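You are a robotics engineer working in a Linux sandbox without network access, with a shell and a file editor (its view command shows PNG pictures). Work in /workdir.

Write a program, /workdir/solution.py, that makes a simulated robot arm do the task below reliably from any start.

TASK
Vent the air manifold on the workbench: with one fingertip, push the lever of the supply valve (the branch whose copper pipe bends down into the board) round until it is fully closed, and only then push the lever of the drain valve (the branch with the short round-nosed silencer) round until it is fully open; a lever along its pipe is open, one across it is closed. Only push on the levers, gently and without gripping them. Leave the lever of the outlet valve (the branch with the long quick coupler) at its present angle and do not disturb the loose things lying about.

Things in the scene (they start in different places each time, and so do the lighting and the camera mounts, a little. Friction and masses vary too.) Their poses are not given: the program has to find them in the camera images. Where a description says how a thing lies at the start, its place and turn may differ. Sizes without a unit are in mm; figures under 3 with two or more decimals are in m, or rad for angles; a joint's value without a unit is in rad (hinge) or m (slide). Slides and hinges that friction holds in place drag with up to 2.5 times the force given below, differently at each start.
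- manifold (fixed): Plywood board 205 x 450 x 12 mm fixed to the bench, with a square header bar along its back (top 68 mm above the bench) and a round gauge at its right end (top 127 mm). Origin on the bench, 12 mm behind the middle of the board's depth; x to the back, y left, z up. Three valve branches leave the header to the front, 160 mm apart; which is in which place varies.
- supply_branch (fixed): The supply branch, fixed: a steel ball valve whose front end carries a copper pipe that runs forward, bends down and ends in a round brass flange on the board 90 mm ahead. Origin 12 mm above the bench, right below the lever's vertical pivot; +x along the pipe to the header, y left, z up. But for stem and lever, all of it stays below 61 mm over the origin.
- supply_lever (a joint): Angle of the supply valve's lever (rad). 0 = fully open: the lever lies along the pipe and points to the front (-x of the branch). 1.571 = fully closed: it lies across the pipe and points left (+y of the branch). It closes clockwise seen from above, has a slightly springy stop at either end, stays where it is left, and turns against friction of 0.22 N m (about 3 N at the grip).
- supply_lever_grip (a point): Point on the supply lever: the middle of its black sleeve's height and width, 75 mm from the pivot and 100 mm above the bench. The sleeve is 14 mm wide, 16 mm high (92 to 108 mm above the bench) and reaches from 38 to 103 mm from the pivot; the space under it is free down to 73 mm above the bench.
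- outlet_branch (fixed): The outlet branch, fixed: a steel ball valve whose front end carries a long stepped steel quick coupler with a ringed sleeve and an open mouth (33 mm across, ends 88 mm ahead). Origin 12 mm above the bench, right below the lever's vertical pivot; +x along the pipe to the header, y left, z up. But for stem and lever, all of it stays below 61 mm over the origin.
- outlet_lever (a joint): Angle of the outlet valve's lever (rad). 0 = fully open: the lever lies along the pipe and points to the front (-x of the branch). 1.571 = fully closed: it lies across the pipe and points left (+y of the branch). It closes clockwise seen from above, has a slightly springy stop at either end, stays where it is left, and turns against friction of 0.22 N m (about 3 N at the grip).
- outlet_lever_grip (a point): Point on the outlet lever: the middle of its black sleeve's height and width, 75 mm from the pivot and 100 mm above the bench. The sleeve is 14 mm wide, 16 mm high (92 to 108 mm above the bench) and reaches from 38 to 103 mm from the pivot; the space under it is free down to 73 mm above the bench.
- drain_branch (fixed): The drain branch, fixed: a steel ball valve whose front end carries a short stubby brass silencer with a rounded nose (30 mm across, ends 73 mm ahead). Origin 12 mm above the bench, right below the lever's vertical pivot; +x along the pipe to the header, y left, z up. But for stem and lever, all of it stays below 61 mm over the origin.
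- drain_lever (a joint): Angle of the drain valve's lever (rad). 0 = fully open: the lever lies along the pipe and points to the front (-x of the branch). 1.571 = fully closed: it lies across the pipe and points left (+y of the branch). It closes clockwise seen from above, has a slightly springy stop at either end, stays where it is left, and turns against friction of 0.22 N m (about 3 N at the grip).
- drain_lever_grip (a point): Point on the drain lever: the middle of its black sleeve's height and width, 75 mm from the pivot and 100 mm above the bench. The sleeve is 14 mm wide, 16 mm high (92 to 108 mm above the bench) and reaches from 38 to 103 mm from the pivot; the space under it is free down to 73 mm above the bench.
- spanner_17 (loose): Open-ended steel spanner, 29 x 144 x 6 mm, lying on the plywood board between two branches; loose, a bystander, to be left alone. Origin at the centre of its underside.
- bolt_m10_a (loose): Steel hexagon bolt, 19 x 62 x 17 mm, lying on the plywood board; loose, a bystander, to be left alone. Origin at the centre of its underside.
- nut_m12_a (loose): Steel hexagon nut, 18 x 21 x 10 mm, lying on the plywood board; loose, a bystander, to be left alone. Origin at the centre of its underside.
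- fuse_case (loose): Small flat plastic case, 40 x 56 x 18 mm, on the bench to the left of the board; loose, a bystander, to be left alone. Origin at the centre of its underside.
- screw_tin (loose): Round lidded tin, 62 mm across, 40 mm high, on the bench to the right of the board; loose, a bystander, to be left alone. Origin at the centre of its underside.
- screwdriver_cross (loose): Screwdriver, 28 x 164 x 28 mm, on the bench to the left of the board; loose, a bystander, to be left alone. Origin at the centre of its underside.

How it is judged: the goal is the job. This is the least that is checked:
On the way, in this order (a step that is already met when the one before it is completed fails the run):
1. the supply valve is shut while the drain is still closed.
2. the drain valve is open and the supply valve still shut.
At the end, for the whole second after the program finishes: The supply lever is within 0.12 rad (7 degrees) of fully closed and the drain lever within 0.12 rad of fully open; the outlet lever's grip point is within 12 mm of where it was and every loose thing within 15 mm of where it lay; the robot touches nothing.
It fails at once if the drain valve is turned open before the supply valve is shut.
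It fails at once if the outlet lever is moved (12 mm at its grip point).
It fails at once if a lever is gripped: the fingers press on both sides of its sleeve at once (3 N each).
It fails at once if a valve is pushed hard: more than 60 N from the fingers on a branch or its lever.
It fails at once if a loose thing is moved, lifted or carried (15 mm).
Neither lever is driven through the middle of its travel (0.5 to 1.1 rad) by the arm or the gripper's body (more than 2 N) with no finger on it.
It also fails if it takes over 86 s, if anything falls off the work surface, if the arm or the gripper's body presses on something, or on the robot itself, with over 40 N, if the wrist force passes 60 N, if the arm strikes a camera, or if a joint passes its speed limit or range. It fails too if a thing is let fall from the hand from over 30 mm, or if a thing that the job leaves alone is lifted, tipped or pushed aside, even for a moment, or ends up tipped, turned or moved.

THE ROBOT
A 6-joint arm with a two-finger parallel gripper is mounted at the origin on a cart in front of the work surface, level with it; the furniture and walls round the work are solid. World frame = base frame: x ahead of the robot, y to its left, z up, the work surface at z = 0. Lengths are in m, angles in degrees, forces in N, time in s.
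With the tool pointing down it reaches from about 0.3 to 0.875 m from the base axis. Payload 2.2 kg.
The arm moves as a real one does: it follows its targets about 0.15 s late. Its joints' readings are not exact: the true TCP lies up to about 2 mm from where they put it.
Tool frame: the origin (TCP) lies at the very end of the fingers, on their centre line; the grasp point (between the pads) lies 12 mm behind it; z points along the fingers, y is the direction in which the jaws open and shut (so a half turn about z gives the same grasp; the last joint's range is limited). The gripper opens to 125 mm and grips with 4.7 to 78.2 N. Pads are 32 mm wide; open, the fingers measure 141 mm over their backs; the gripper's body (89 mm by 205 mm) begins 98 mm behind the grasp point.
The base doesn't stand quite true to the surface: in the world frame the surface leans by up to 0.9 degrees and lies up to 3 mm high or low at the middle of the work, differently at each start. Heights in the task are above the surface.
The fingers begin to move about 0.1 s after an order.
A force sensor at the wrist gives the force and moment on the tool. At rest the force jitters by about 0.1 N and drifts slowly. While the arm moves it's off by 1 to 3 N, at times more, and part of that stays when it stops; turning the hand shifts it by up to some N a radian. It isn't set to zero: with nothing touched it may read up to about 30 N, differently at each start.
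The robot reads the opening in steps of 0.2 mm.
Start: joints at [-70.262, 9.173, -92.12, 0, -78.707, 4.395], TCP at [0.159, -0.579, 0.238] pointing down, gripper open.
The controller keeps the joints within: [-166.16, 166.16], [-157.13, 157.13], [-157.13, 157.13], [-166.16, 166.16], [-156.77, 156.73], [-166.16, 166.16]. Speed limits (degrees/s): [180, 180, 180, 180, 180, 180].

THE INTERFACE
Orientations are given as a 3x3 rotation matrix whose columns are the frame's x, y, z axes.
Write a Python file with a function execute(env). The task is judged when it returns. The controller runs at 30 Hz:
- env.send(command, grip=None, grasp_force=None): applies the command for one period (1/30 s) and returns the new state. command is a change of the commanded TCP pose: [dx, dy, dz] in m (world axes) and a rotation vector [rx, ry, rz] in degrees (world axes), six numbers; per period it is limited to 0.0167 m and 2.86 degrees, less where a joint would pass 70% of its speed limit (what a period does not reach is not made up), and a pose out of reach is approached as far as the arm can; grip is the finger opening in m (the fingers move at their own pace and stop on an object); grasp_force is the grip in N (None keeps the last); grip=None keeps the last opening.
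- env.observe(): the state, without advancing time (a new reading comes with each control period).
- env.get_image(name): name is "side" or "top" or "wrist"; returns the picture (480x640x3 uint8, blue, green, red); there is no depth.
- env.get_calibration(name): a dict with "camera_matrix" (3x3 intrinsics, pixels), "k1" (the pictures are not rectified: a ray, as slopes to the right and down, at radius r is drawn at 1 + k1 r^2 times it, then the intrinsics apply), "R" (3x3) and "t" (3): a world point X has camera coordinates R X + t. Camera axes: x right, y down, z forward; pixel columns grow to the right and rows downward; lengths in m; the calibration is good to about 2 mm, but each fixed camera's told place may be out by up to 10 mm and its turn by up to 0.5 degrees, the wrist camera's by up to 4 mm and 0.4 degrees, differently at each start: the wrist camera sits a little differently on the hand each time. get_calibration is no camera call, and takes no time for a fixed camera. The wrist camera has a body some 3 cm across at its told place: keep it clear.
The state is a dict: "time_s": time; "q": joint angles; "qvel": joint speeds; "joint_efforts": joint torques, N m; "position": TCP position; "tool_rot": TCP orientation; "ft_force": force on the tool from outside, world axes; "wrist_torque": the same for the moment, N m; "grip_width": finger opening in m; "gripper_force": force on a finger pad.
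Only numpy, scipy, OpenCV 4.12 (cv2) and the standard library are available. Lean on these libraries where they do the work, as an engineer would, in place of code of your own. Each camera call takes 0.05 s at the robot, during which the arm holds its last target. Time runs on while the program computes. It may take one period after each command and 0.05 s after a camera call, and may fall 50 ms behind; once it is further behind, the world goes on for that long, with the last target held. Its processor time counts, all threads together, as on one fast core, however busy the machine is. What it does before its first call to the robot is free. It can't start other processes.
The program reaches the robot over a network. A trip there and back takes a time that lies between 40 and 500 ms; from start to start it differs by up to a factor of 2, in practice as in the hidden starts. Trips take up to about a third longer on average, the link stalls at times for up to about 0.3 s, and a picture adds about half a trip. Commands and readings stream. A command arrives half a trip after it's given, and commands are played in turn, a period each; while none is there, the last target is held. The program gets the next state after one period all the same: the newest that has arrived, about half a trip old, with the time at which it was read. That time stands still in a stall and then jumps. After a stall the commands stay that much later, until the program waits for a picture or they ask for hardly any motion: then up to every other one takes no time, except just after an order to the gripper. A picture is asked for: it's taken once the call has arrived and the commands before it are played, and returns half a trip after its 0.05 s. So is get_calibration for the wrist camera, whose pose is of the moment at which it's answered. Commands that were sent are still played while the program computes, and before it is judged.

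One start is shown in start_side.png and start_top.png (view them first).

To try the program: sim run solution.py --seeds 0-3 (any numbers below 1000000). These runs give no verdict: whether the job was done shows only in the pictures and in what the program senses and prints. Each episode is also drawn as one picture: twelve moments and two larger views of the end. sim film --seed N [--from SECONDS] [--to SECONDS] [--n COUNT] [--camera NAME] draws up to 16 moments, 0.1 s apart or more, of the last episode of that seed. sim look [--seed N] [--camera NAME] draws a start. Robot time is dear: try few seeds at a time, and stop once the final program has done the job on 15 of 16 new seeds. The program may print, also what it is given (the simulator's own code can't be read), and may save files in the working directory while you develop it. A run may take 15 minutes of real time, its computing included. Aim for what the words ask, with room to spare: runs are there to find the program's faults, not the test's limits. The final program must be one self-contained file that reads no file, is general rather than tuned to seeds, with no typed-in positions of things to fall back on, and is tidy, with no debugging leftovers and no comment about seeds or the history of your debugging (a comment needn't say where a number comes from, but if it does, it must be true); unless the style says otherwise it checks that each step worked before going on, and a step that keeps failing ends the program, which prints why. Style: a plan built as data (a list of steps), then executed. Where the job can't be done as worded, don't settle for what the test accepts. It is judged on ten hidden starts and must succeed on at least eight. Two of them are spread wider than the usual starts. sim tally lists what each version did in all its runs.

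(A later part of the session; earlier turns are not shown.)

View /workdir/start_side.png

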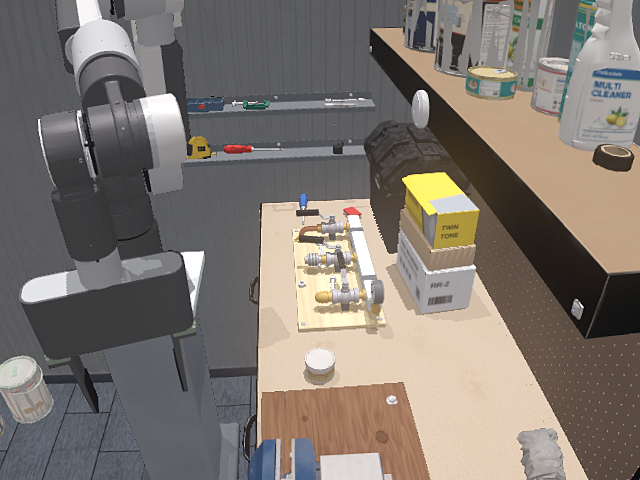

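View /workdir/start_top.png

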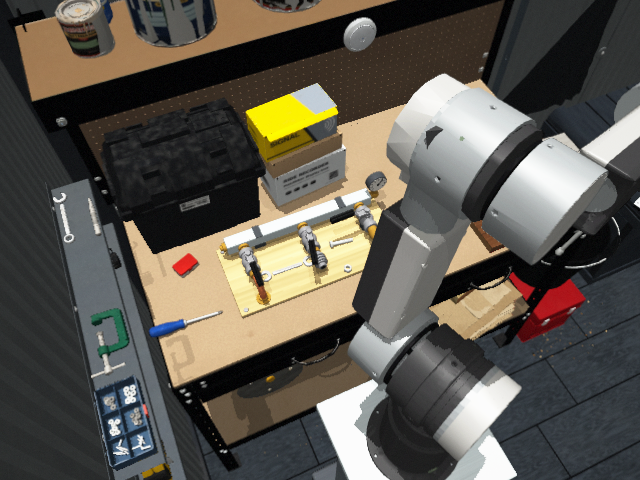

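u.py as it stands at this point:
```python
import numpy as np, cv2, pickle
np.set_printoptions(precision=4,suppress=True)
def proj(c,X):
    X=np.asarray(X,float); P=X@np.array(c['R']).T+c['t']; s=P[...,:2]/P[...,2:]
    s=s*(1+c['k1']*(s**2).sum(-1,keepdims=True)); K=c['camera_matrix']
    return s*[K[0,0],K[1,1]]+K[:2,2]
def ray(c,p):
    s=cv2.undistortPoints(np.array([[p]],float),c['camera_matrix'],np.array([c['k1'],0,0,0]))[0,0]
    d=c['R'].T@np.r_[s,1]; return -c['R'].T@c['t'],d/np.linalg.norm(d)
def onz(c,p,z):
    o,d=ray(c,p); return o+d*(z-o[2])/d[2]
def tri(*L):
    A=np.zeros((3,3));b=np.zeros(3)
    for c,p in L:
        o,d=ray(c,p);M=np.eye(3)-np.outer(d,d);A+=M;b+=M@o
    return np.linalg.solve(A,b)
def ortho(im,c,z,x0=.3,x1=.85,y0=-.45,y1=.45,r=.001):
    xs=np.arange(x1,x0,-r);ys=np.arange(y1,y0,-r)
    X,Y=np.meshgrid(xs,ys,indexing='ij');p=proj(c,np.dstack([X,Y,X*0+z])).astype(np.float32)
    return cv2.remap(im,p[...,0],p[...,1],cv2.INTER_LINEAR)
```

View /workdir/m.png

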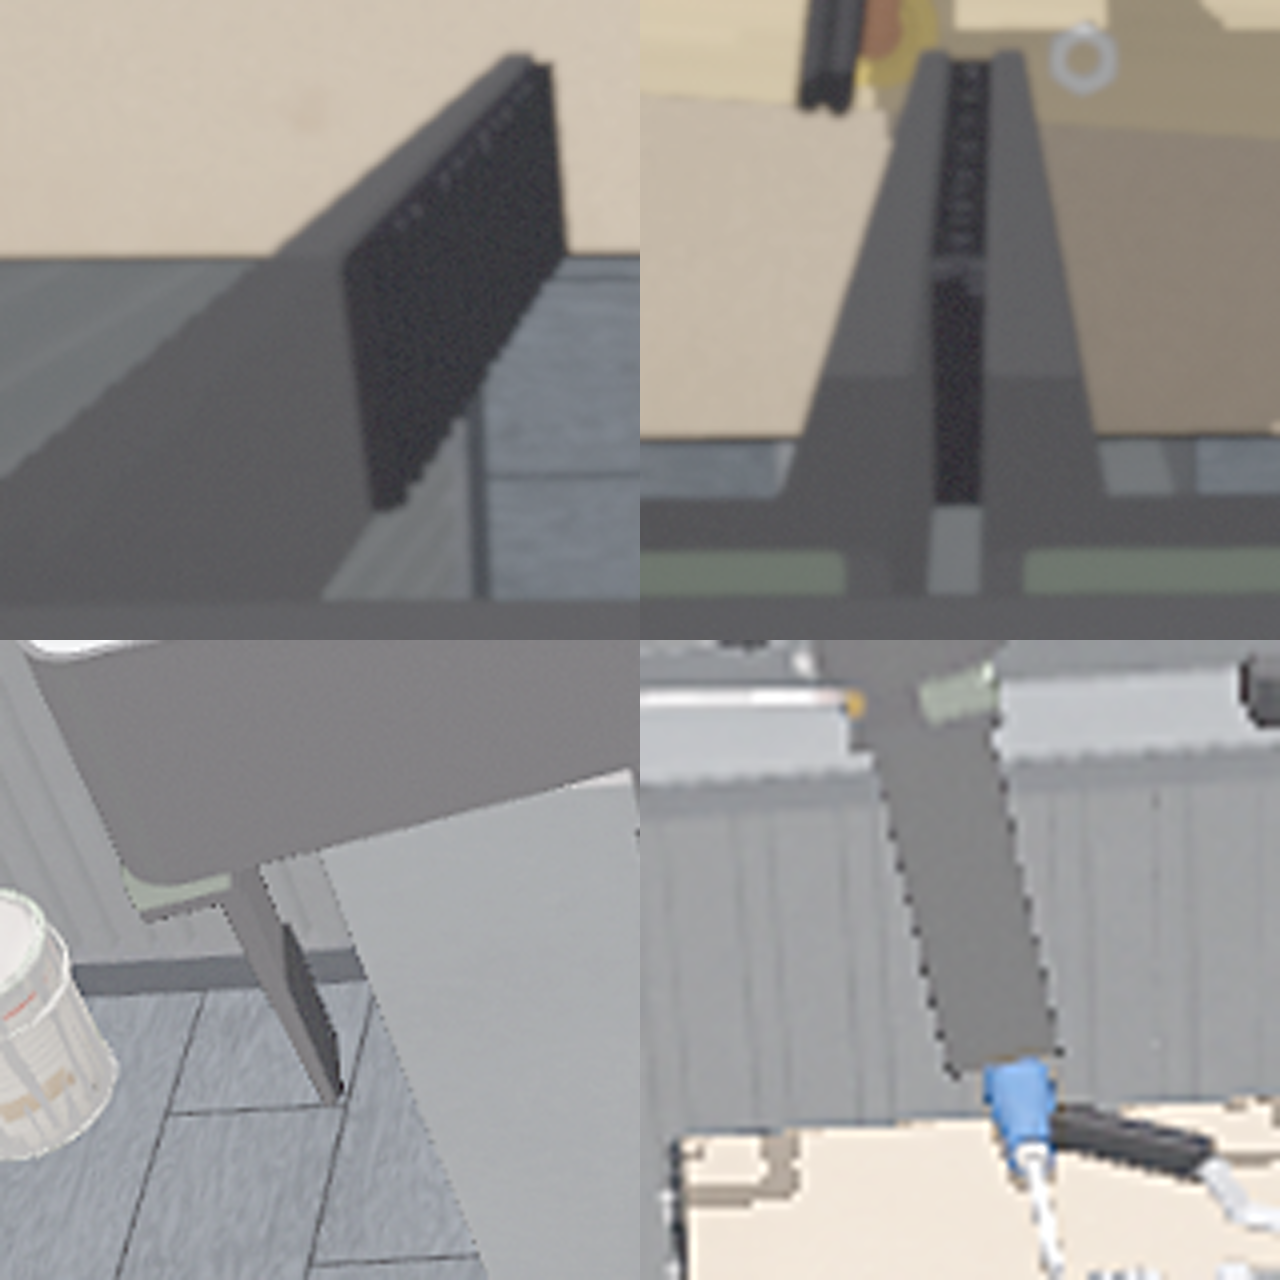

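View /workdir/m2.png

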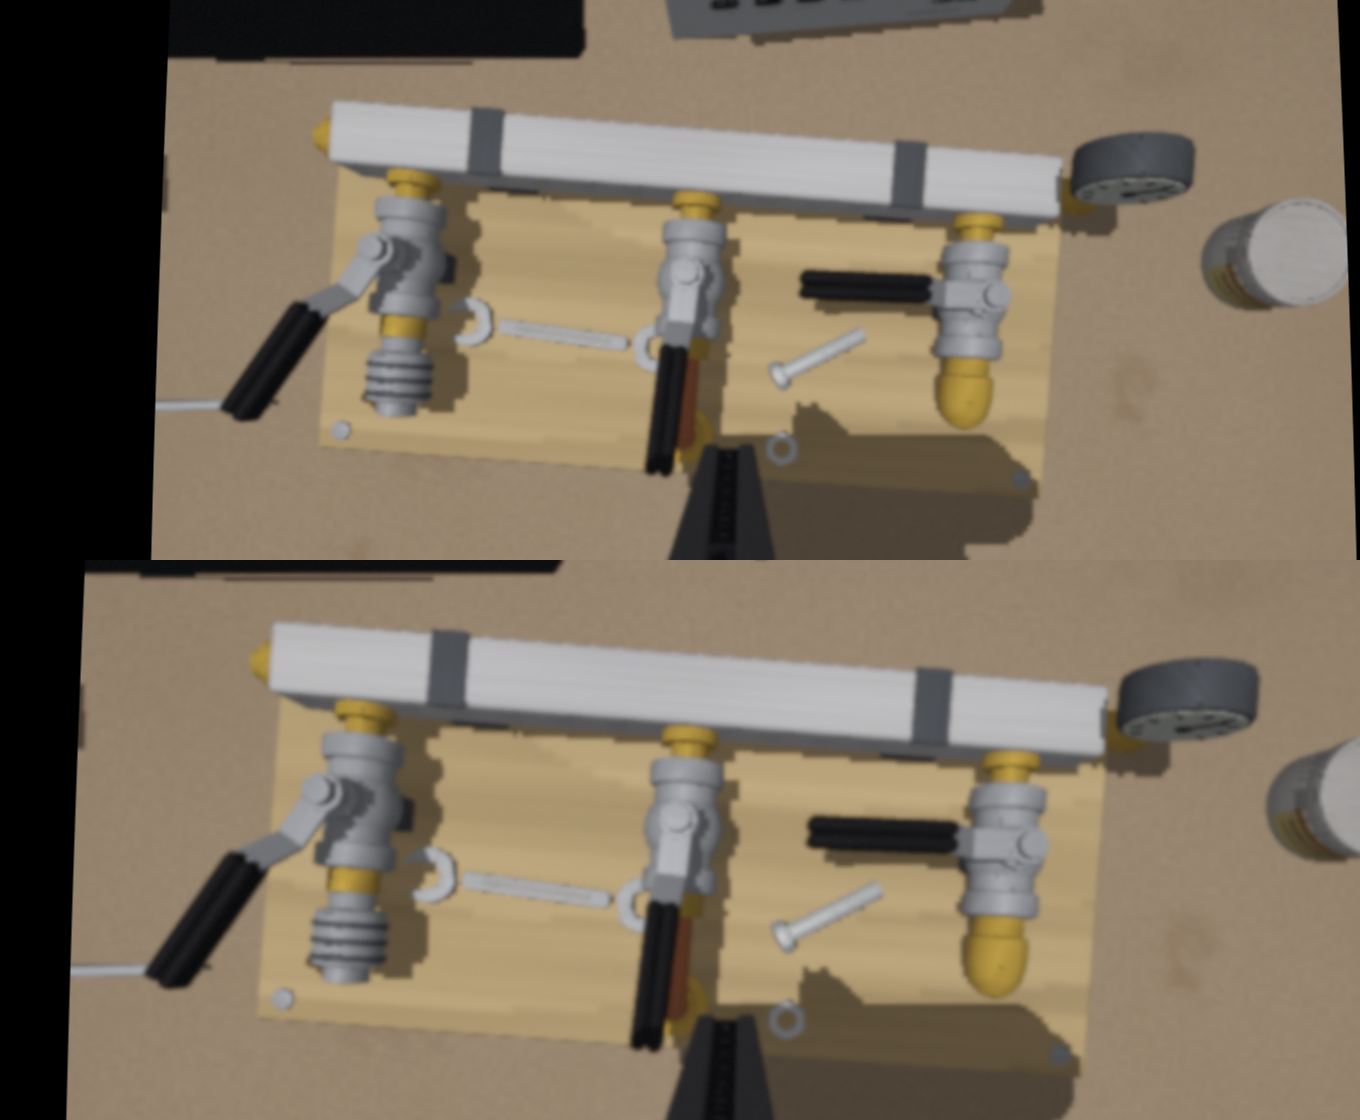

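```bash
cd /workdir; python3 -c "
from u import *
import glob
D,L=pickle.load(open(sorted(glob.glob('d/p_*'))[-1],'rb'))
g=lambda i:(255*(i/255.)**.6).astype('uint8')
z=lambda i,x,y,w,h,f:cv2.resize(g(i)[y:y+h,x:x+w],None,fx=f,fy=f,interpolation=cv2.INTER_CUBIC)
cv2.imwrite('m.png',np.hstack([z(D[8][1],150,60,280,200,3)[:600],cv2.resize(z(D[1][1],0,80,300,400,3),(450,600))]))
"
```

View /workdir/m.png

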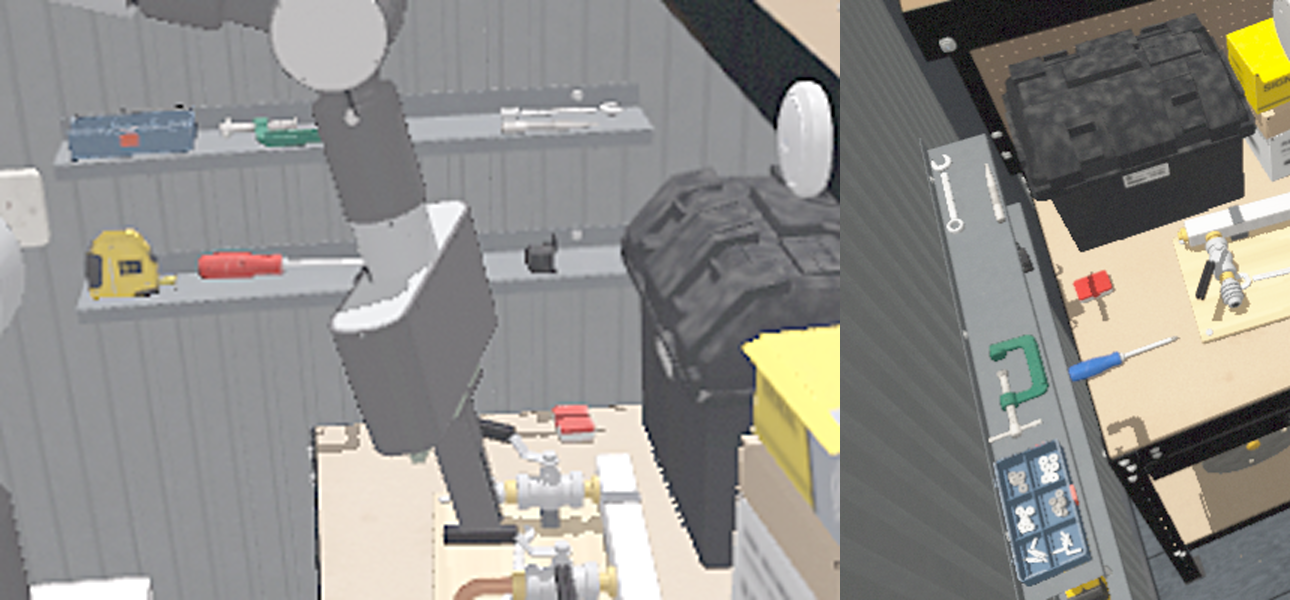

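```bash
cd /workdir; python3 -c "
from u import *
import glob
D,L=pickle.load(open(sorted(glob.glob('d/p_*'))[-1],'rb'))
S=D[8][2];T=D[1][2]
s=lambda a:np.array(a)/3+[150,60]
t=lambda a:(np.array(a)-[840,0])/1.5+[0,80]
print('upper shelf corner',tri((S,s((653,127))),(T,t((983,135)))))
print('black thing',tri((S,s((541,258))),(T,t((1025,258)))))
for z in (.14,.16,.18): print(z,onz(S,s((600,273)),z),onz(T,t((1020,204)),z))
print('toolbox',tri((S,s((622,245))),(T,t((1030,195)))))
"
```

```text
upper shelf corner [0.6875 0.4351 0.3273]
black thing [0.5712 0.4454 0.1868]
0.14 [0.6414 0.4985 0.14  ] [0.712  0.4378 0.14  ]
0.16 [0.633  0.4503 0.16  ] [0.6955 0.4354 0.16  ]
0.18 [0.6246 0.4021 0.18  ] [0.679  0.4329 0.18  ]
toolbox [0.6546 0.4109 0.2111]
```

```bash
cd /workdir; cat > solution.py <<'E'
"""Vent the air manifold: close the supply valve, then open the drain valve.

The wrist camera finds the three black lever sleeves, which give the manifold's
pose and the lever angles; the colours of the branch ends tell the valves apart.
Each lever is pushed round with one finger of the shut gripper until the wrist
sensor feels the end stop, and is then checked in a new picture.

Lengths are in m, forces in N, lever angles and yaws in rad.
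"""
from dataclasses import dataclass, field
from itertools import permutations, product
from typing import Callable

import cv2
import numpy as np
from scipy.optimize import least_squares
from scipy.spatial.transform import Rotation

# The manifold. Slots 0, 1, 2 are its branches from right to left.
BRANCH_PITCH = 0.160
OPEN, CLOSED = 0.0, np.pi / 2
SLEEVE_FROM, SLEEVE_TO = 0.038, 0.103
SLEEVE_Z, SLEEVE_HALF_WIDTH, SLEEVE_HALF_HEIGHT = 0.100, 0.007, 0.008
SLEEVE_ROUNDING = 0.004
PIPE_Z = 0.052

# The hand. Finger sizes are those of the shut pair at the tip.
FINGER_HALF_WIDTH, FINGER_HALF_THICKNESS, FINGER_TAPER = 0.015, 0.008, 0.08
FINGER_GAP = 0.001
LEAN = np.radians(15)        # towards the robot: keeps hand and camera off the boxes and shelves
PUSH_YAW = np.radians(-22)   # to the manifold: the same finger leads over the whole quarter turn

# Motion.
RATE = 30
TRAVEL_SPEED, TURN_SPEED = 0.20, np.radians(30)
LOWER_SPEED, PUSH_SPEED = 0.05, 0.035
SWING_POINT = (0.25, -0.36, 0.30)
SURVEY_POINTS = ((0.38, 0.05, 0.30), (0.38, 0.13, 0.33), (0.38, -0.05, 0.33))
HOVER_Z, VIEW_Z, PUSH_Z = 0.150, 0.210, 0.088
VIEW_SETBACK = 0.135         # fingertips this far in front of the pivots hide no lever
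PUSH_RADIUS = 0.076
APPROACH_GAP = 0.014
SWEEP_SHORT, SEAT_STEP, SEAT_BEYOND = 0.005, 0.002, 0.009
STOP_FORCE_RISE, FORCE_LIMIT, BUMP_FORCE = 4.0, 25.0, 8.0
ANGLE_TOLERANCE = 0.05
TIME_LIMIT = 86.0

UP = np.array([0.0, 0.0, 1.0])


class StepFailed(Exception):
    """A step did not do what it should."""


def heading(yaw):
    return np.array([np.cos(yaw), np.sin(yaw), 0.0])


def at_height(point, z):
    return np.array([point[0], point[1], z])


# ---------------------------------------------------------------- the manifold

@dataclass
class Manifold:
    origin: np.ndarray   # on the bench, below the middle pivot
    yaw: float
    slope: float         # rise of the bench per metre along the header
    angles: np.ndarray   # lever angle per slot

    def point(self, slot, x=0.0, y=0.0, z=0.0):
        """World point from coordinates in a branch's frame, z above the bench."""
        y += (slot - 1) * BRANCH_PITCH
        return (self.origin + x * heading(self.yaw) + y * heading(self.yaw + np.pi / 2)
                + (z + self.slope * y) * UP)

    def lever_axes(self, angle):
        """Unit vectors along a lever and in the direction in which it closes."""
        return heading(self.yaw + np.pi - angle), heading(self.yaw + np.pi / 2 - angle)

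    def lever_point(self, slot, angle, radius, z):
        return self.point(slot, -radius * np.cos(angle), radius * np.sin(angle), z)

    def sleeve_corners(self, slot, angle):
        """Centres of the eight rounded corners of a sleeve."""
        along, across = self.lever_axes(angle)
        r = SLEEVE_ROUNDING
        corners = np.array(list(product((SLEEVE_FROM + r, SLEEVE_TO - r),
                                        (r - SLEEVE_HALF_WIDTH, SLEEVE_HALF_WIDTH - r),
                                        (r - SLEEVE_HALF_HEIGHT, SLEEVE_HALF_HEIGHT - r))))
        return self.lever_point(slot, angle, 0.0, SLEEVE_Z) + corners @ np.array([along, across, UP])


# ---------------------------------------------------------------------- vision

OUTLINE_DIRECTIONS = np.array([heading(a)[:2] for a in np.linspace(0, 2 * np.pi, 24, endpoint=False)])
DARK_LEVELS = (0.33, 0.26, 0.40, 0.20)   # shares of the picture's median brightness
MAX_FIT_ERROR = 1.5                      # pixels, root mean square


class View:
    """A wrist picture with its calibration."""

    def __init__(self, image, calibration):
        self.image = image
        self.K = np.array(calibration["camera_matrix"], float)
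        self.distortion = np.array([calibration["k1"], 0, 0, 0], float)
        self.R = np.array(calibration["R"], float)
        self.t = np.array(calibration["t"], float)
        self.rvec = cv2.Rodrigues(self.R)[0]
        self.centre = -self.R.T @ self.t

    def project(self, points):
        return cv2.projectPoints(np.asarray(points, float), self.rvec, self.t,
                                 self.K, self.distortion)[0].reshape(-1, 2)

    def on_plane(self, pixels, z):
        slopes = cv2.undistortPoints(np.asarray(pixels, float).reshape(-1, 1, 2), self.K, self.distortion)
        rays = np.c_[slopes.reshape(-1, 2), np.ones(len(slopes))] @ self.R
        return self.centre + rays * ((z - self.centre[2]) / rays[:, 2:])

    def pixels_per_metre(self, points):
        return self.K[0, 0] / (points @ self.R[2] + self.t[2])


@dataclass
class Sleeve:
    """A sleeve as seen in one view."""
    view: View
    reach: np.ndarray    # extent of its outline in each of OUTLINE_DIRECTIONS, pixels
    pivot: np.ndarray    # rough place of its pivot
    along: np.ndarray    # rough direction from the pivot to its end

    def angle(self, yaw):
        x, y = self.along @ heading(yaw), self.along @ heading(yaw + np.pi / 2)
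        return np.arctan2(y, -x)

    def misfit(self, manifold, slot, angle):
        """Modelled outline minus seen outline, pixels."""
        corners = manifold.sleeve_corners(slot, angle)
        rounding = SLEEVE_ROUNDING * self.view.pixels_per_metre(corners)
        modelled = self.view.project(corners) @ OUTLINE_DIRECTIONS.T + rounding[:, None]
        return modelled.max(axis=0) - self.reach


def find_sleeves(view):
    """Dark blobs of a sleeve's size and shape that lie wholly in the picture."""
    brightness = view.image.max(axis=2)
    height, width = brightness.shape
    median = np.median(brightness[:height // 2])
    sleeves = []
    for level in DARK_LEVELS:
        dark = (brightness < level * median).astype(np.uint8)
        dark = cv2.morphologyEx(dark, cv2.MORPH_CLOSE, np.ones((3, 3), np.uint8))
        dark = cv2.morphologyEx(dark, cv2.MORPH_OPEN, np.ones((5, 5), np.uint8))
        for contour in cv2.findContours(dark, cv2.RETR_EXTERNAL, cv2.CHAIN_APPROX_SIMPLE)[0]:
            x, y, w, h = cv2.boundingRect(contour)
            if min(x, y, width - x - w, height - y - h) < 2:
                continue
            pixels = contour.reshape(-1, 2)
            flat = view.on_plane(pixels, SLEEVE_Z)[:, :2].astype(np.float32)
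            centre, (a, b), turn = cv2.minAreaRect(flat)
            if not (0.056 < max(a, b) < 0.078 and 0.010 < min(a, b) < 0.026
                    and cv2.contourArea(flat) > 0.7 * a * b):
                continue
            along = heading(np.radians(turn if a > b else turn + 90))
            along *= np.sign(along[1] - along[0])   # levers point between front and left
            pivot = at_height(centre, 0.0) - along * (SLEEVE_FROM + SLEEVE_TO) / 2
            if all(np.linalg.norm(pivot - other.pivot) > 0.03 for other in sleeves):
                reach = (pixels @ OUTLINE_DIRECTIONS.T).max(axis=0) + 0.5
                sleeves.append(Sleeve(view, reach, pivot, along))
    return sleeves


def rough_manifold(sleeves):
    """The manifold from three sleeves whose pivots stand in an evenly spaced row."""
    best, best_error = None, 0.015
    for row in permutations(sleeves, 3):
        pivots = np.array([sleeve.pivot for sleeve in row])
        span = pivots[2] - pivots[0]
        if span[1] < abs(span[0]):
            continue
        yaw = np.arctan2(-span[0], span[1])
        manifold = Manifold(pivots.mean(axis=0), yaw, 0.0, np.array([s.angle(yaw) for s in row]))
        error = max(np.linalg.norm(pivots[slot] - manifold.point(slot)) for slot in range(3))
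        if error < best_error:
            best, best_error = manifold, error
    if best is None:
        raise StepFailed(f"no row of three levers among the {len(sleeves)} sleeves seen")
    return best


def sleeves_at(manifold, slot, sleeves):
    pivot = manifold.point(slot)
    return [s for s in sleeves if np.linalg.norm((s.pivot - pivot)[:2]) < 0.02]


def require_good_fit(misfit, what):
    error = np.sqrt(np.mean(np.square(misfit)))
    if error > MAX_FIT_ERROR:
        raise StepFailed(f"the model of {what} is {error:.1f} pixels off the pictures")


def fit_manifold(rough, sleeves):
    """Fit the manifold's pose and lever angles to the sleeve outlines of all views."""
    seen = [(slot, s) for slot in range(3) for s in sleeves_at(rough, slot, sleeves)]

    def unpack(p):
        return Manifold(p[:3].copy(), p[3], p[4], p[5:].copy())

    def misfit(p):
        manifold = unpack(p)
        return np.concatenate([s.misfit(manifold, slot, manifold.angles[slot]) for slot, s in seen])

    start = np.r_[rough.origin, rough.yaw, rough.slope, rough.angles]
    fit = least_squares(misfit, start, loss="soft_l1", x_scale="jac", max_nfev=20)
    require_good_fit(fit.fun, "the manifold")
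    return unpack(fit.x)


def fit_angle(manifold, slot, view):
    """The angle of one lever of a manifold whose pose is known."""
    seen = sleeves_at(manifold, slot, find_sleeves(view))
    if not seen:
        raise StepFailed("the lever is not to be seen")
    fit = least_squares(lambda p: seen[0].misfit(manifold, slot, p[0]),
                        [seen[0].angle(manifold.yaw)], loss="soft_l1", max_nfev=20)
    require_good_fit(fit.fun, "the lever")
    return fit.x[0]


def material_shares(manifold, slot, views):
    """How much of a branch's front end looks like each valve's material."""
    points = [manifold.point(slot, x, y, PIPE_Z)
              for x, y in product(np.linspace(-0.068, -0.054, 8), np.linspace(-0.005, 0.005, 5))]
    samples = []
    for view in views:
        pixels = np.rint(view.project(points)).astype(int)
        inside = ((pixels >= 0) & (pixels < view.image.shape[1::-1])).all(axis=1)
        colours = view.image[pixels[inside, 1], pixels[inside, 0]]
        samples.extend(colours[colours.max(axis=1) > 0.3 * np.median(view.image.max(axis=2))])
    if not samples:
        raise StepFailed("a branch's front end is hidden")
    hue, saturation, _ = cv2.cvtColor(np.array([samples]), cv2.COLOR_BGR2HSV)[0].T
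    coloured = saturation > 90
    return {"supply": np.mean(coloured & ((hue < 16) | (hue > 170))),   # copper
            "drain": np.mean(coloured & (hue >= 16) & (hue < 35)),      # brass
            "outlet": np.mean(saturation < 70)}                         # steel


def identify_branches(manifold, views):
    """Map each valve's name to its slot."""
    shares = [material_shares(manifold, slot, views) for slot in range(3)]
    (best, names), (second, _) = sorted(
        ((sum(shares[slot][name] for slot, name in enumerate(names)), names)
         for names in permutations(shares[0])), reverse=True)[:2]
    if best - second < 0.5:
        raise StepFailed("the branches cannot be told apart")
    return {name: slot for slot, name in enumerate(names)}


# --------------------------------------------------------------------- the arm

def hand_rotation(yaw, lean_yaw=0.0):
    """Fingers down and turned by yaw, with their tips swung out by LEAN towards lean_yaw."""
    return (Rotation.from_rotvec(LEAN * heading(lean_yaw - np.pi / 2))
            * Rotation.from_euler("xz", [np.pi, yaw]))


def smooth_progress(duration):
    """Progress from 0 to 1, one value per period, starting and ending at rest."""
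    u = np.linspace(0, 1, max(int(np.ceil(duration * RATE)), 4) + 1)[1:]
    return (1 - np.cos(np.pi * u)) / 2


class Arm:
    """Streams motions and keeps track of the commanded pose."""

    def __init__(self, env):
        self.env = env
        self.state = env.observe()
        self.resync()
        self.tare()

    def resync(self):
        """Take the pose read at rest as the commanded one."""
        self.position = np.array(self.state["position"])
        self.rotation = Rotation.from_matrix(self.state["tool_rot"])

    def tare(self):
        self.force_zero = np.array(self.state["ft_force"])

    @property
    def force(self):
        return self.state["ft_force"] - self.force_zero

    def command(self, position, rotation, force_limit=np.inf):
        turn = (rotation * self.rotation.inv()).as_rotvec(degrees=True)
        self.state = self.env.send(np.r_[position - self.position, turn], grip=FINGER_GAP)
        self.position, self.rotation = position, rotation
        if np.linalg.norm(self.force) > force_limit:
            raise StepFailed(f"the hand met {np.linalg.norm(self.force):.0f} N")

    def move(self, position, rotation=None, speed=TRAVEL_SPEED, force_limit=np.inf):
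        """Move in a straight line at the given mean speed."""
        start, first = self.position, self.rotation
        shift = np.asarray(position) - start
        turn = np.zeros(3) if rotation is None else (rotation * first.inv()).as_rotvec()
        for u in smooth_progress(max(np.linalg.norm(shift) / speed, np.linalg.norm(turn) / TURN_SPEED)):
            self.command(start + u * shift, Rotation.from_rotvec(u * turn) * first, force_limit)

    def settle(self, periods=8):
        """Wait until all commands are played and the readings show their result."""
        for _ in range(periods):
            self.command(self.position, self.rotation)
        calibration = self.env.get_calibration("wrist")   # answered only after the commands before it
        self.command(self.position, self.rotation)
        return calibration

    def arrive(self):
        """Settle in free space and check that the hand is where it was sent."""
        self.settle()
        miss = np.linalg.norm(self.state["position"] - self.position)
        if miss > 0.003:
            self.resync()
            raise StepFailed(f"the hand stopped {1000 * miss:.0f} mm from its target")

    def look(self):
        calibration = self.settle(12)
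        return View(self.env.get_image("wrist"), calibration)


# -------------------------------------------------------------- pushing a lever

class Stroke:
    """The fingertip's way round one lever to one of its stops."""

    def __init__(self, manifold, slot, goal):
        self.manifold, self.slot, self.goal = manifold, slot, goal
        self.sense = 1.0 if goal == CLOSED else -1.0
        middle = manifold.lever_point(slot, CLOSED / 2, PUSH_RADIUS, 0.0)
        self.rotation = hand_rotation(manifold.yaw + PUSH_YAW, np.arctan2(middle[1], middle[0]))
        self.finger_corners = self.corners_at_sleeve_height()

    def corners_at_sleeve_height(self):
        """Where the fingers' four edges pass the sleeve's flank, relative to the TCP."""
        flank = SLEEVE_HALF_HEIGHT - SLEEVE_ROUNDING
        corners = []
        for sx, sy, z in product((-1, 1), (-1, 1), (SLEEVE_Z - flank, SLEEVE_Z + flank)):
            tip = self.rotation.apply([sx * FINGER_HALF_WIDTH, sy * FINGER_HALF_THICKNESS, 0.0])
            edge = self.rotation.apply([0.0, sy * FINGER_TAPER, -1.0])
            corners.append(tip + edge * (z - PUSH_Z - tip[2]) / edge[2])
        return np.array(corners)

    def direction(self, angle):
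        return self.sense * self.manifold.lever_axes(angle)[1]

    def tcp(self, angle, gap=0.0):
        """The TCP position that leaves the given gap behind the lever at this angle."""
        direction = self.direction(angle)
        standoff = (self.finger_corners @ direction).max() + SLEEVE_HALF_WIDTH + gap
        return self.manifold.lever_point(self.slot, angle, PUSH_RADIUS, PUSH_Z) - standoff * direction


def lower_finger(arm, stroke, angle):
    beside = stroke.tcp(angle, APPROACH_GAP)
    arm.move(at_height(beside, HOVER_Z), stroke.rotation)
    arm.arrive()
    arm.tare()
    arm.move(beside, speed=LOWER_SPEED, force_limit=BUMP_FORCE)


def sweep(arm, stroke, angle):
    """Carry the lever round to just short of its stop."""
    first = angle - stroke.sense * APPROACH_GAP / PUSH_RADIUS
    last = stroke.goal - stroke.sense * SWEEP_SHORT / PUSH_RADIUS
    arm.move(stroke.tcp(first), speed=PUSH_SPEED, force_limit=BUMP_FORCE)
    for u in smooth_progress(abs(last - first) * PUSH_RADIUS / PUSH_SPEED):
        arm.command(stroke.tcp(first + u * (last - first)), stroke.rotation, FORCE_LIMIT)


def seat(arm, stroke):
    """Nudge the lever on until the force rises above the valve's friction."""
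    direction = stroke.direction(stroke.goal)
    arm.settle()
    friction = -arm.force @ direction
    for gap in np.arange(SWEEP_SHORT - SEAT_STEP, -SEAT_BEYOND - 1e-6, -SEAT_STEP):
        arm.move(stroke.tcp(stroke.goal, gap), speed=PUSH_SPEED, force_limit=FORCE_LIMIT)
        arm.settle(6)
        if -arm.force @ direction > friction + STOP_FORCE_RISE:
            return


# ------------------------------------------------------------------- the steps

@dataclass
class Job:
    arm: Arm
    manifold: Manifold = None
    views: list = field(default_factory=list)
    slots: dict = field(default_factory=dict)


def view_from_front(job, slot, y):
    """Take a picture from in front of a branch, y to its left."""
    manifold = job.manifold
    job.arm.move(manifold.point(slot, -VIEW_SETBACK, y, VIEW_Z), hand_rotation(manifold.yaw, manifold.yaw))
    return job.arm.look()


def swing_to_bench(job, attempt):
    arm = job.arm
    arm.move(SWING_POINT)
    arm.move(SURVEY_POINTS[0], hand_rotation(0.0))
    arm.settle(12)
    arm.resync()
    if np.linalg.norm(arm.position - SURVEY_POINTS[0]) > 0.03:
        raise StepFailed("the hand did not get over the bench")
    if arm.state["grip_width"] > FINGER_GAP + 0.002:
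        raise StepFailed("the fingers did not shut")


def find_manifold(job, attempt):
    job.arm.move(SURVEY_POINTS[attempt], hand_rotation(0.0))
    job.views.append(job.arm.look())
    job.manifold = rough_manifold([s for view in job.views for s in find_sleeves(view)])


def study_manifold(job, attempt):
    for y in (0.12 + 0.03 * attempt, -0.07 + 0.03 * attempt):
        job.views.append(view_from_front(job, 1, y))
    job.manifold = fit_manifold(job.manifold, [s for view in job.views for s in find_sleeves(view)])
    job.slots = identify_branches(job.manifold, job.views)
    for name, slot in job.slots.items():
        print(f"  {name}: {('right', 'middle', 'left')[slot]}, lever at {job.manifold.angles[slot]:.2f} rad")


def measure_lever(job, slot, attempt):
    view = view_from_front(job, slot, 0.05 - 0.025 * attempt)
    job.manifold.angles[slot] = fit_angle(job.manifold, slot, view)
    return job.manifold.angles[slot]


def turn_lever(job, attempt, valve, goal):
    arm, slot = job.arm, job.slots[valve]
    angle = measure_lever(job, slot, attempt) if attempt else job.manifold.angles[slot]
    if abs(angle - goal) > ANGLE_TOLERANCE:
        stroke = Stroke(job.manifold, slot, goal)
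        try:
            lower_finger(arm, stroke, angle)
            sweep(arm, stroke, angle)
            seat(arm, stroke)
        finally:
            withdraw(arm, stroke)
        angle = measure_lever(job, slot, attempt)
    print(f"  {valve} lever now at {angle:.2f} rad")
    if abs(angle - goal) > ANGLE_TOLERANCE:
        raise StepFailed(f"the {valve} lever is {abs(angle - goal):.2f} rad from its stop")


def withdraw(arm, stroke):
    """Back the finger off the lever, wherever it has got to, and lift it."""
    if arm.position[2] < stroke.tcp(stroke.goal)[2] + 0.001:
        nearest = min(np.linspace(OPEN, CLOSED, 19), key=lambda a: np.linalg.norm(stroke.tcp(a) - arm.position))
        arm.move(arm.position - 0.012 * stroke.direction(nearest), speed=PUSH_SPEED)
    arm.move(at_height(arm.position, HOVER_Z), speed=2 * LOWER_SPEED)


@dataclass
class Step:
    title: str
    action: Callable
    arguments: tuple = ()
    attempts: int = 3


PLAN = [
    Step("swing the hand over the bench", swing_to_bench, attempts=1),
    Step("find the manifold", find_manifold, attempts=len(SURVEY_POINTS)),
    Step("measure it and tell the branches apart", study_manifold),
    Step("close the supply valve", turn_lever, ("supply", CLOSED)),
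    Step("open the drain valve", turn_lever, ("drain", OPEN)),
]


def run_step(job, step):
    for attempt in range(step.attempts):
        print(f"{job.arm.state['time_s']:5.1f} s: {step.title}")
        try:
            step.action(job, attempt, *step.arguments)
            return True
        except StepFailed as reason:
            print(f"  failed: {reason}")
    return False


def execute(env):
    cv2.setNumThreads(1)
    job = Job(Arm(env))
    for step in PLAN:
        if not run_step(job, step):
            print(f"Stopped: could not {step.title}.")
            return
    print("The manifold is vented.")
E
cat > off.py <<'E'
from u import *
import glob,time
import solution as S
D,L=pickle.load(open(sorted(glob.glob('d/p_*'))[-1],'rb'))
V=[S.View(d[1],d[2]) for d in D if d[0]=='wrist']
t=time.time();sl=[S.find_sleeves(v) for v in V];print(time.time()-t)
for s in sl: print([x.pivot[:2] for x in s])
m=S.rough_manifold(sl[0]);print(m)
t=time.time();m=S.fit_manifold(m,sum(sl,[]));print(m,time.time()-t)
for k in range(3):
    print(S.material_shares(m,k,V))
    for s in S.sleeves_at(m,k,sum(sl,[])): r=s.misfit(m,k,m.angles[k]);print(k,r.mean().round(2),r.std().round(2),S.fit_angle(m,k,s.view))
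print(S.identify_branches(m,V))
print(S.hand_rotation(0).as_matrix(),S.hand_rotation(-.4,.3).as_matrix())
E
python3 off.py
```

```text
0.13123250007629395
[array([0.5255, 0.0176]), array([0.5371, 0.1822]), array([ 0.5137, -0.143 ])]
[array([0.5252, 0.0174]), array([0.5365, 0.1832]), array([ 0.514 , -0.1433])]
[array([0.5245, 0.0191]), array([0.5365, 0.181 ]), array([ 0.514 , -0.1441])]
[array([0.5243, 0.0218]), array([ 0.5133, -0.1397])]
Manifold(origin=array([0.5255, 0.0189, 0.    ]), yaw=np.float64(-0.07170960219992639), slope=0.0, angles=array([1.535 , 0.0512, 0.5328]))
Traceback (most recent call last):
  File "/workdir/off.py", line 9, in <module>
    t=time.time();m=S.fit_manifold(m,sum(sl,[]));print(m,time.time()-t)
                    ~~~~~~~~~~~~~~^^^^^^^^^^^^^^
  File "/workdir/solution.py", line 218, in fit_manifold
    require_good_fit(fit.fun, "the manifold")
    ~~~~~~~~~~~~~~~~^^^^^^^^^^^^^^^^^^^^^^^^^
  File "/workdir/solution.py", line 202, in require_good_fit
    raise StepFailed(f"the model of {what} is {error:.1f} pixels off the pictures")
solution.StepFailed: the model of the manifold is 1.5 pixels off the pictures
```

```bash
cd /workdir; sed -i 's/^import solution as S/import solution as S; S.MAX_FIT_ERROR=9/; s/print(k,r.mean()/print(r.round(1));print(k,r.mean()/' off.py; echo "
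for v,ss in zip(V,sl):
  im=cv2.resize(v.image,None,fx=3,fy=3,interpolation=cv2.INTER_CUBIC)
  for k in range(3):
    for p in v.project(m.sleeve_corners(k,m.angles[k])): cv2.circle(im,tuple(((p+.5)*3).astype(int)),1,(0,0,255),-1)
  if v is V[2]: cv2.imwrite('m.png',im[300:1000,250:1900])
" >> off.py; python3 off.py
```

View /workdir/m.png

```text
0.09167289733886719
[array([0.5255, 0.0176]), array([0.5371, 0.1822]), array([ 0.5137, -0.143 ])]
[array([0.5252, 0.0174]), array([0.5365, 0.1832]), array([ 0.514 , -0.1433])]
[array([0.5245, 0.0191]), array([0.5365, 0.181 ]), array([ 0.514 , -0.1441])]
[array([0.5243, 0.0218]), array([ 0.5133, -0.1397])]
Manifold(origin=array([0.5255, 0.0189, 0.    ]), yaw=np.float64(-0.07170960219992639), slope=0.0, angles=array([1.535 , 0.0512, 0.5328]))
Manifold(origin=array([0.5251, 0.0181, 0.0038]), yaw=np.float64(-0.07187660056748249), slope=np.float64(0.012997679768281978), angles=array([1.5349, 0.0509, 0.5456])) 0.2690608501434326
{'supply': np.float64(0.0), 'drain': np.float64(1.0), 'outlet': np.float64(0.0)}
[1.6 0.8 0.6 0.5 0.7 0.8 1.2 2.3 2.4 2.6 2.8 3.  3.2 2.3 1.8 1.6 1.2 0.9
 0.7 0.7 0.8 1.  1.1 1.3]
0 1.5 0.83 1.5354677554092242
[1.4 0.5 0.2 0.2 0.3 0.6 1.2 2.2 2.4 2.6 3.  3.4 3.8 2.6 1.6 1.2 0.9 0.8
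 0.9 0.5 0.5 0.6 0.7 0.9]
0 1.38 1.05 1.5353754694471131
[1.2 0.5 0.5 0.7 1.2 1.7 0.5 2.2 2.3 2.6 3.  3.4 4.  3.9 3.2 2.6 1.7 1.2
 1.8 0.5 0.2 0.  0.2 0.6]
0 1.65 1.2 1.5368436850144334
[ 2.9  2.2  1.6  1.2  0.6  0.9  0.7  0.2 -0.1  0.  -0.   0.5  1.1  0.5
  0.3  0.3  0.5  1.4  2.1  1.7  1.5  1.7  2.3  2.7]
0 1.12 0.87 1.534032891419353
{'supply': np.float64(0.9279279279279279), 'drain': np.float64(0.0), 'outlet': np.float64(0.07207207207207207)}
[0.5 1.5 1.6 1.9 2.4 3.  3.6 2.6 2.3 2.1 1.9 1.9 1.9 1.9 1.7 1.7 1.8 1.9
 2.2 1.  0.6 0.6 0.4 0.4]
1 1.72 0.79 0.04178881719285615
[0.3 1.  1.  1.4 1.8 2.3 3.  1.7 1.4 1.3 1.3 1.5 1.8 1.6 1.6 1.3 1.2 1.3
 1.6 0.3 0.2 0.4 0.1 0.1]
1 1.22 0.71 0.044186417545078585
[ 0.7 -1.2 -1.  -0.8 -0.7 -0.2  0.6  1.   0.5  0.3  0.5  0.9  1.5  1.6
  1.4  0.9  0.7  0.7  1.1  0.6  0.3  0.2  0.1  0.3]
1 0.42 0.73 0.04194167985012506
[ 2.9  2.2  1.6  1.2  0.9  0.5  0.8 -0.1 -0.8 -1.1 -1.4 -1.3 -0.4 -0.5
 -0.3  0.3  0.7  1.   3.   2.7  2.5  2.5  2.5  2.4]
1 0.92 1.41 0.06896718530234265
{'supply': np.float64(0.0), 'drain': np.float64(0.0), 'outlet': np.float64(1.0)}
[3.2 2.2 1.2 0.6 0.8 0.7 1.1 1.1 1.3 1.3 1.4 1.6 1.9 1.3 0.7 0.3 0.3 0.6
 1.  0.7 1.3 1.6 2.1 2.6]
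2 1.28 0.7 0.5450120999880445
[2.2 1.2 0.5 0.1 0.1 0.4 0.5 0.5 0.7 0.4 0.3 0.6 1.  0.6 0.3 0.3 0.3 0.6
 1.1 0.9 1.7 2.5 2.2 2.1]
2 0.89 0.71 0.5449233000256001
[ 2.8  2.1  1.4  0.3  0.4  0.3  1.5  1.3  1.3  0.7  0.7  0.9  1.3  0.7
  0.4  0.6  0.2  0.1  0.3 -0.1  0.5  1.2  1.5  2.1]
2 0.93 0.72 0.546610384152635
{'drain': 0, 'supply': 1, 'outlet': 2}
[[ 0.9659 -0.      0.2588]
 [-0.     -1.     -0.    ]
 [ 0.2588  0.     -0.9659]] [[ 0.8962 -0.3684  0.2473]
 [-0.3971 -0.9146  0.0765]
 [ 0.198  -0.1667 -0.9659]]
```

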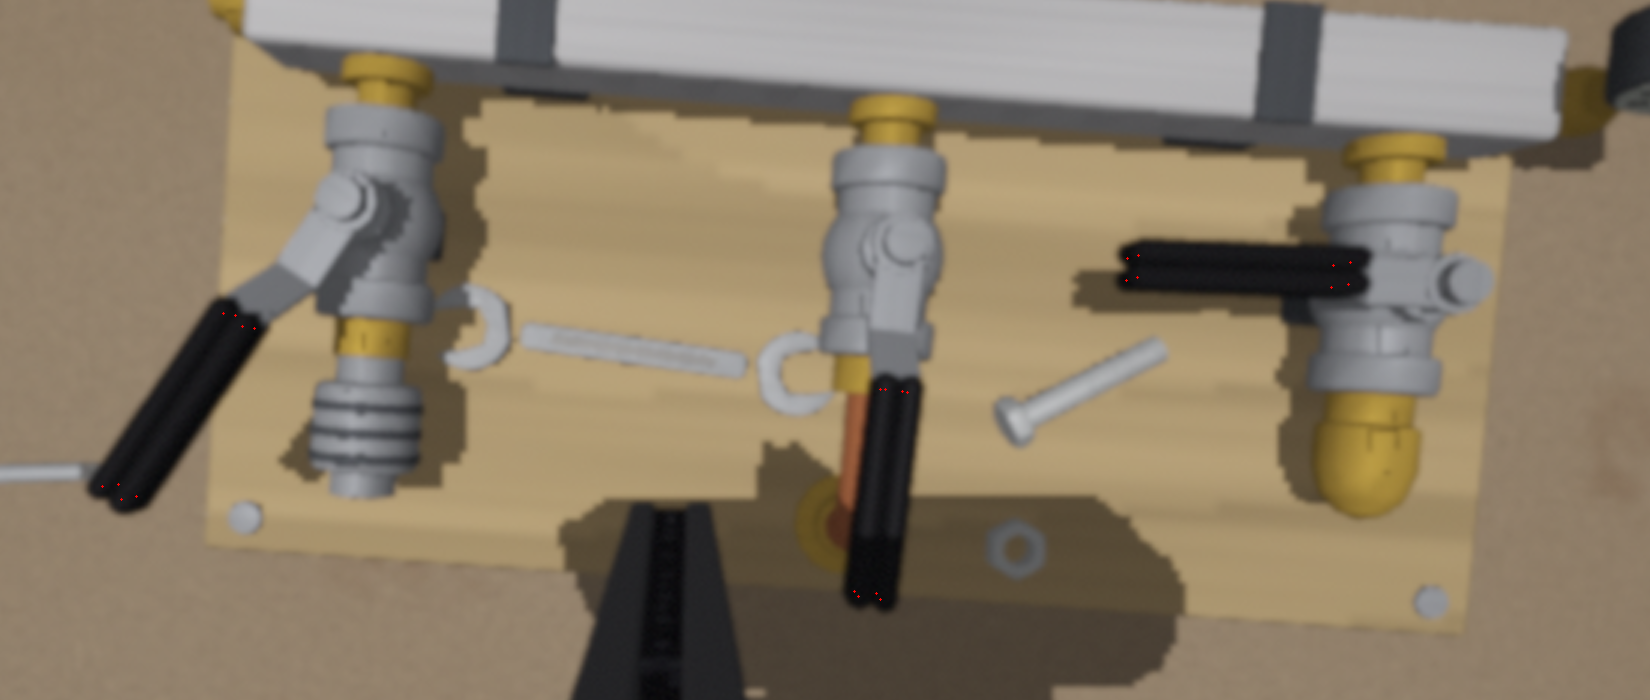

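```bash
cd /workdir; python3 - <<'E'
s=open('solution.py').read()
s=s.replace('''"""Modelled outline minus seen outline, pixels."""''','''"""Modelled minus seen outline in pixels, less the even shrinkage due to the threshold."""''')
s=s.replace('''        return modelled.max(axis=0) - self.reach
''','''        difference = modelled.max(axis=0) - self.reach
        return difference - difference.mean()
''')
s=s.replace("cv2.MORPH_OPEN, np.ones((5, 5), np.uint8))","cv2.MORPH_OPEN, cv2.getStructuringElement(cv2.MORPH_ELLIPSE, (5, 5)))")
s=s.replace(".max(axis=0) + 0.5",".max(axis=0)")
s=s.replace("DARK_LEVELS = (0.33, 0.26, 0.40, 0.20) ","DARK_LEVELS = (0.28, 0.21, 0.35, 0.42) ")
open('solution.py','w').write(s)
E
python3 off.py | grep -v '^[\[ ]'
cat > wrap.py <<'E'

_execute=execute
def execute(env):
    import pickle,time
    L=[];I=[];M=[]
    class W:
        def observe(s): return env.observe()
        def send(s,c,**k):
            r=env.send(c,**k); L.append((np.array(c),r)); return r
        def get_calibration(s,n):
            s.c=env.get_calibration(n); return s.c
        def get_image(s,n):
            i=env.get_image(n); I.append((i,s.c)); return i
    global seat,require_good_fit,fit_manifold
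    _seat=seat;_rg=require_good_fit;_fm=fit_manifold
    def seat(arm,stroke):
        o=arm.settle; rec=[]; d=stroke.direction(stroke.goal)
        def st(*a):
            r=o(*a); rec.append('%.0f:%.1fN/%.1f'%(1000*(arm.position-stroke.tcp(stroke.goal))@d,-arm.force@d,1000*(arm.position-arm.state['position'])@d)); return r
        arm.settle=st
        try: _seat(arm,stroke)
        finally: del arm.settle; print('   seat',*rec)
    def require_good_fit(m,w):
        print('   rms %.2f n=%d'%(np.sqrt(np.mean(np.square(m))),len(m)/24)); _rg(m,w)
    def fit_manifold(*a):
        m=_fm(*a); print('   ',m.origin.round(4),round(m.yaw,3),round(m.slope,3)); return m
    try: _execute(W())
    finally:
        seat=_seat;require_good_fit=_rg;fit_manifold=_fm
        pickle.dump((L,I),open('d/r_%d.pkl'%(time.time()*1000),'wb'))
E
cat solution.py wrap.py > dev.py; sim run dev.py --seeds 0
```

```text
0.08838939666748047
Manifold(origin=array([0.5254, 0.0189, 0.    ]), yaw=np.float64(-0.07088304946082727), slope=0.0, angles=array([1.5339, 0.0556, 0.5367]))
Manifold(origin=array([0.5253, 0.0181, 0.0065]), yaw=np.float64(-0.07514915780617269), slope=np.float64(0.009133125704330143), angles=array([1.5349, 0.043 , 0.5269])) 0.28004026412963867
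{'supply': np.float64(0.0), 'drain': np.float64(1.0), 'outlet': np.float64(0.0)}
0 -0.0 0.58 1.5346312110297224
0 0.0 0.57 1.5371155059454462
0 -0.0 0.66 1.5367503170430967
0 0.0 0.56 1.5310315470772005
{'supply': np.float64(0.8981481481481481), 'drain': np.float64(0.0), 'outlet': np.float64(0.09259259259259259)}
1 0.0 0.7 0.039508953136421804
1 -0.0 0.66 0.037644954562029466
1 0.0 0.36 0.04530864379495568
1 0.0 0.54 0.04786917624018641
{'supply': np.float64(0.0), 'drain': np.float64(0.0), 'outlet': np.float64(1.0)}
2 -0.0 0.46 0.5267582403984478
2 0.0 0.63 0.5239182781448982
2 0.0 0.43 0.5291068648825185
{'drain': 0, 'supply': 1, 'outlet': 2}
seed 0: ran (35.64 s, 0.13 s of it while the program computed)
  peaks (forces smoothed over 0.04 s; joint_speed as a share of its limit): {'wrist_N': 13.68, 'joint_speed': 0.31}
  printed:
      0.0 s: swing the hand over the bench
      4.3 s: find the manifold
      5.1 s: measure it and tell the branches apart
       rms 0.56 n=8
        [0.5258 0.018  0.0041] -0.073 0.007
      drain: right, lever at 1.54 rad
      supply: middle, lever at 0.06 rad
      outlet: left, lever at 0.55 rad
      8.6 s: close the supply valve
       seat -5:3.6N/5.7 -3:3.7N/6.0 -1:3.7N/6.2 1:4.3N/6.4 3:4.4N/6.4 5:4.5N/6.4 7:4.6N/5.8 9:5.7N/4.8
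       rms 0.79 n=1
      supply lever now at 1.58 rad
     21.8 s: open the drain valve
       seat -4:3.6N/1.1 -3:3.9N/1.2 -1:4.0N/1.1 1:6.3N/1.9 3:11.8N/3.8
       rms 0.61 n=1
      drain lever now at -0.01 rad
    The manifold is vented.
seed 0 drawn, picture: /workdir/pics/film_3_0.png
1 run
```

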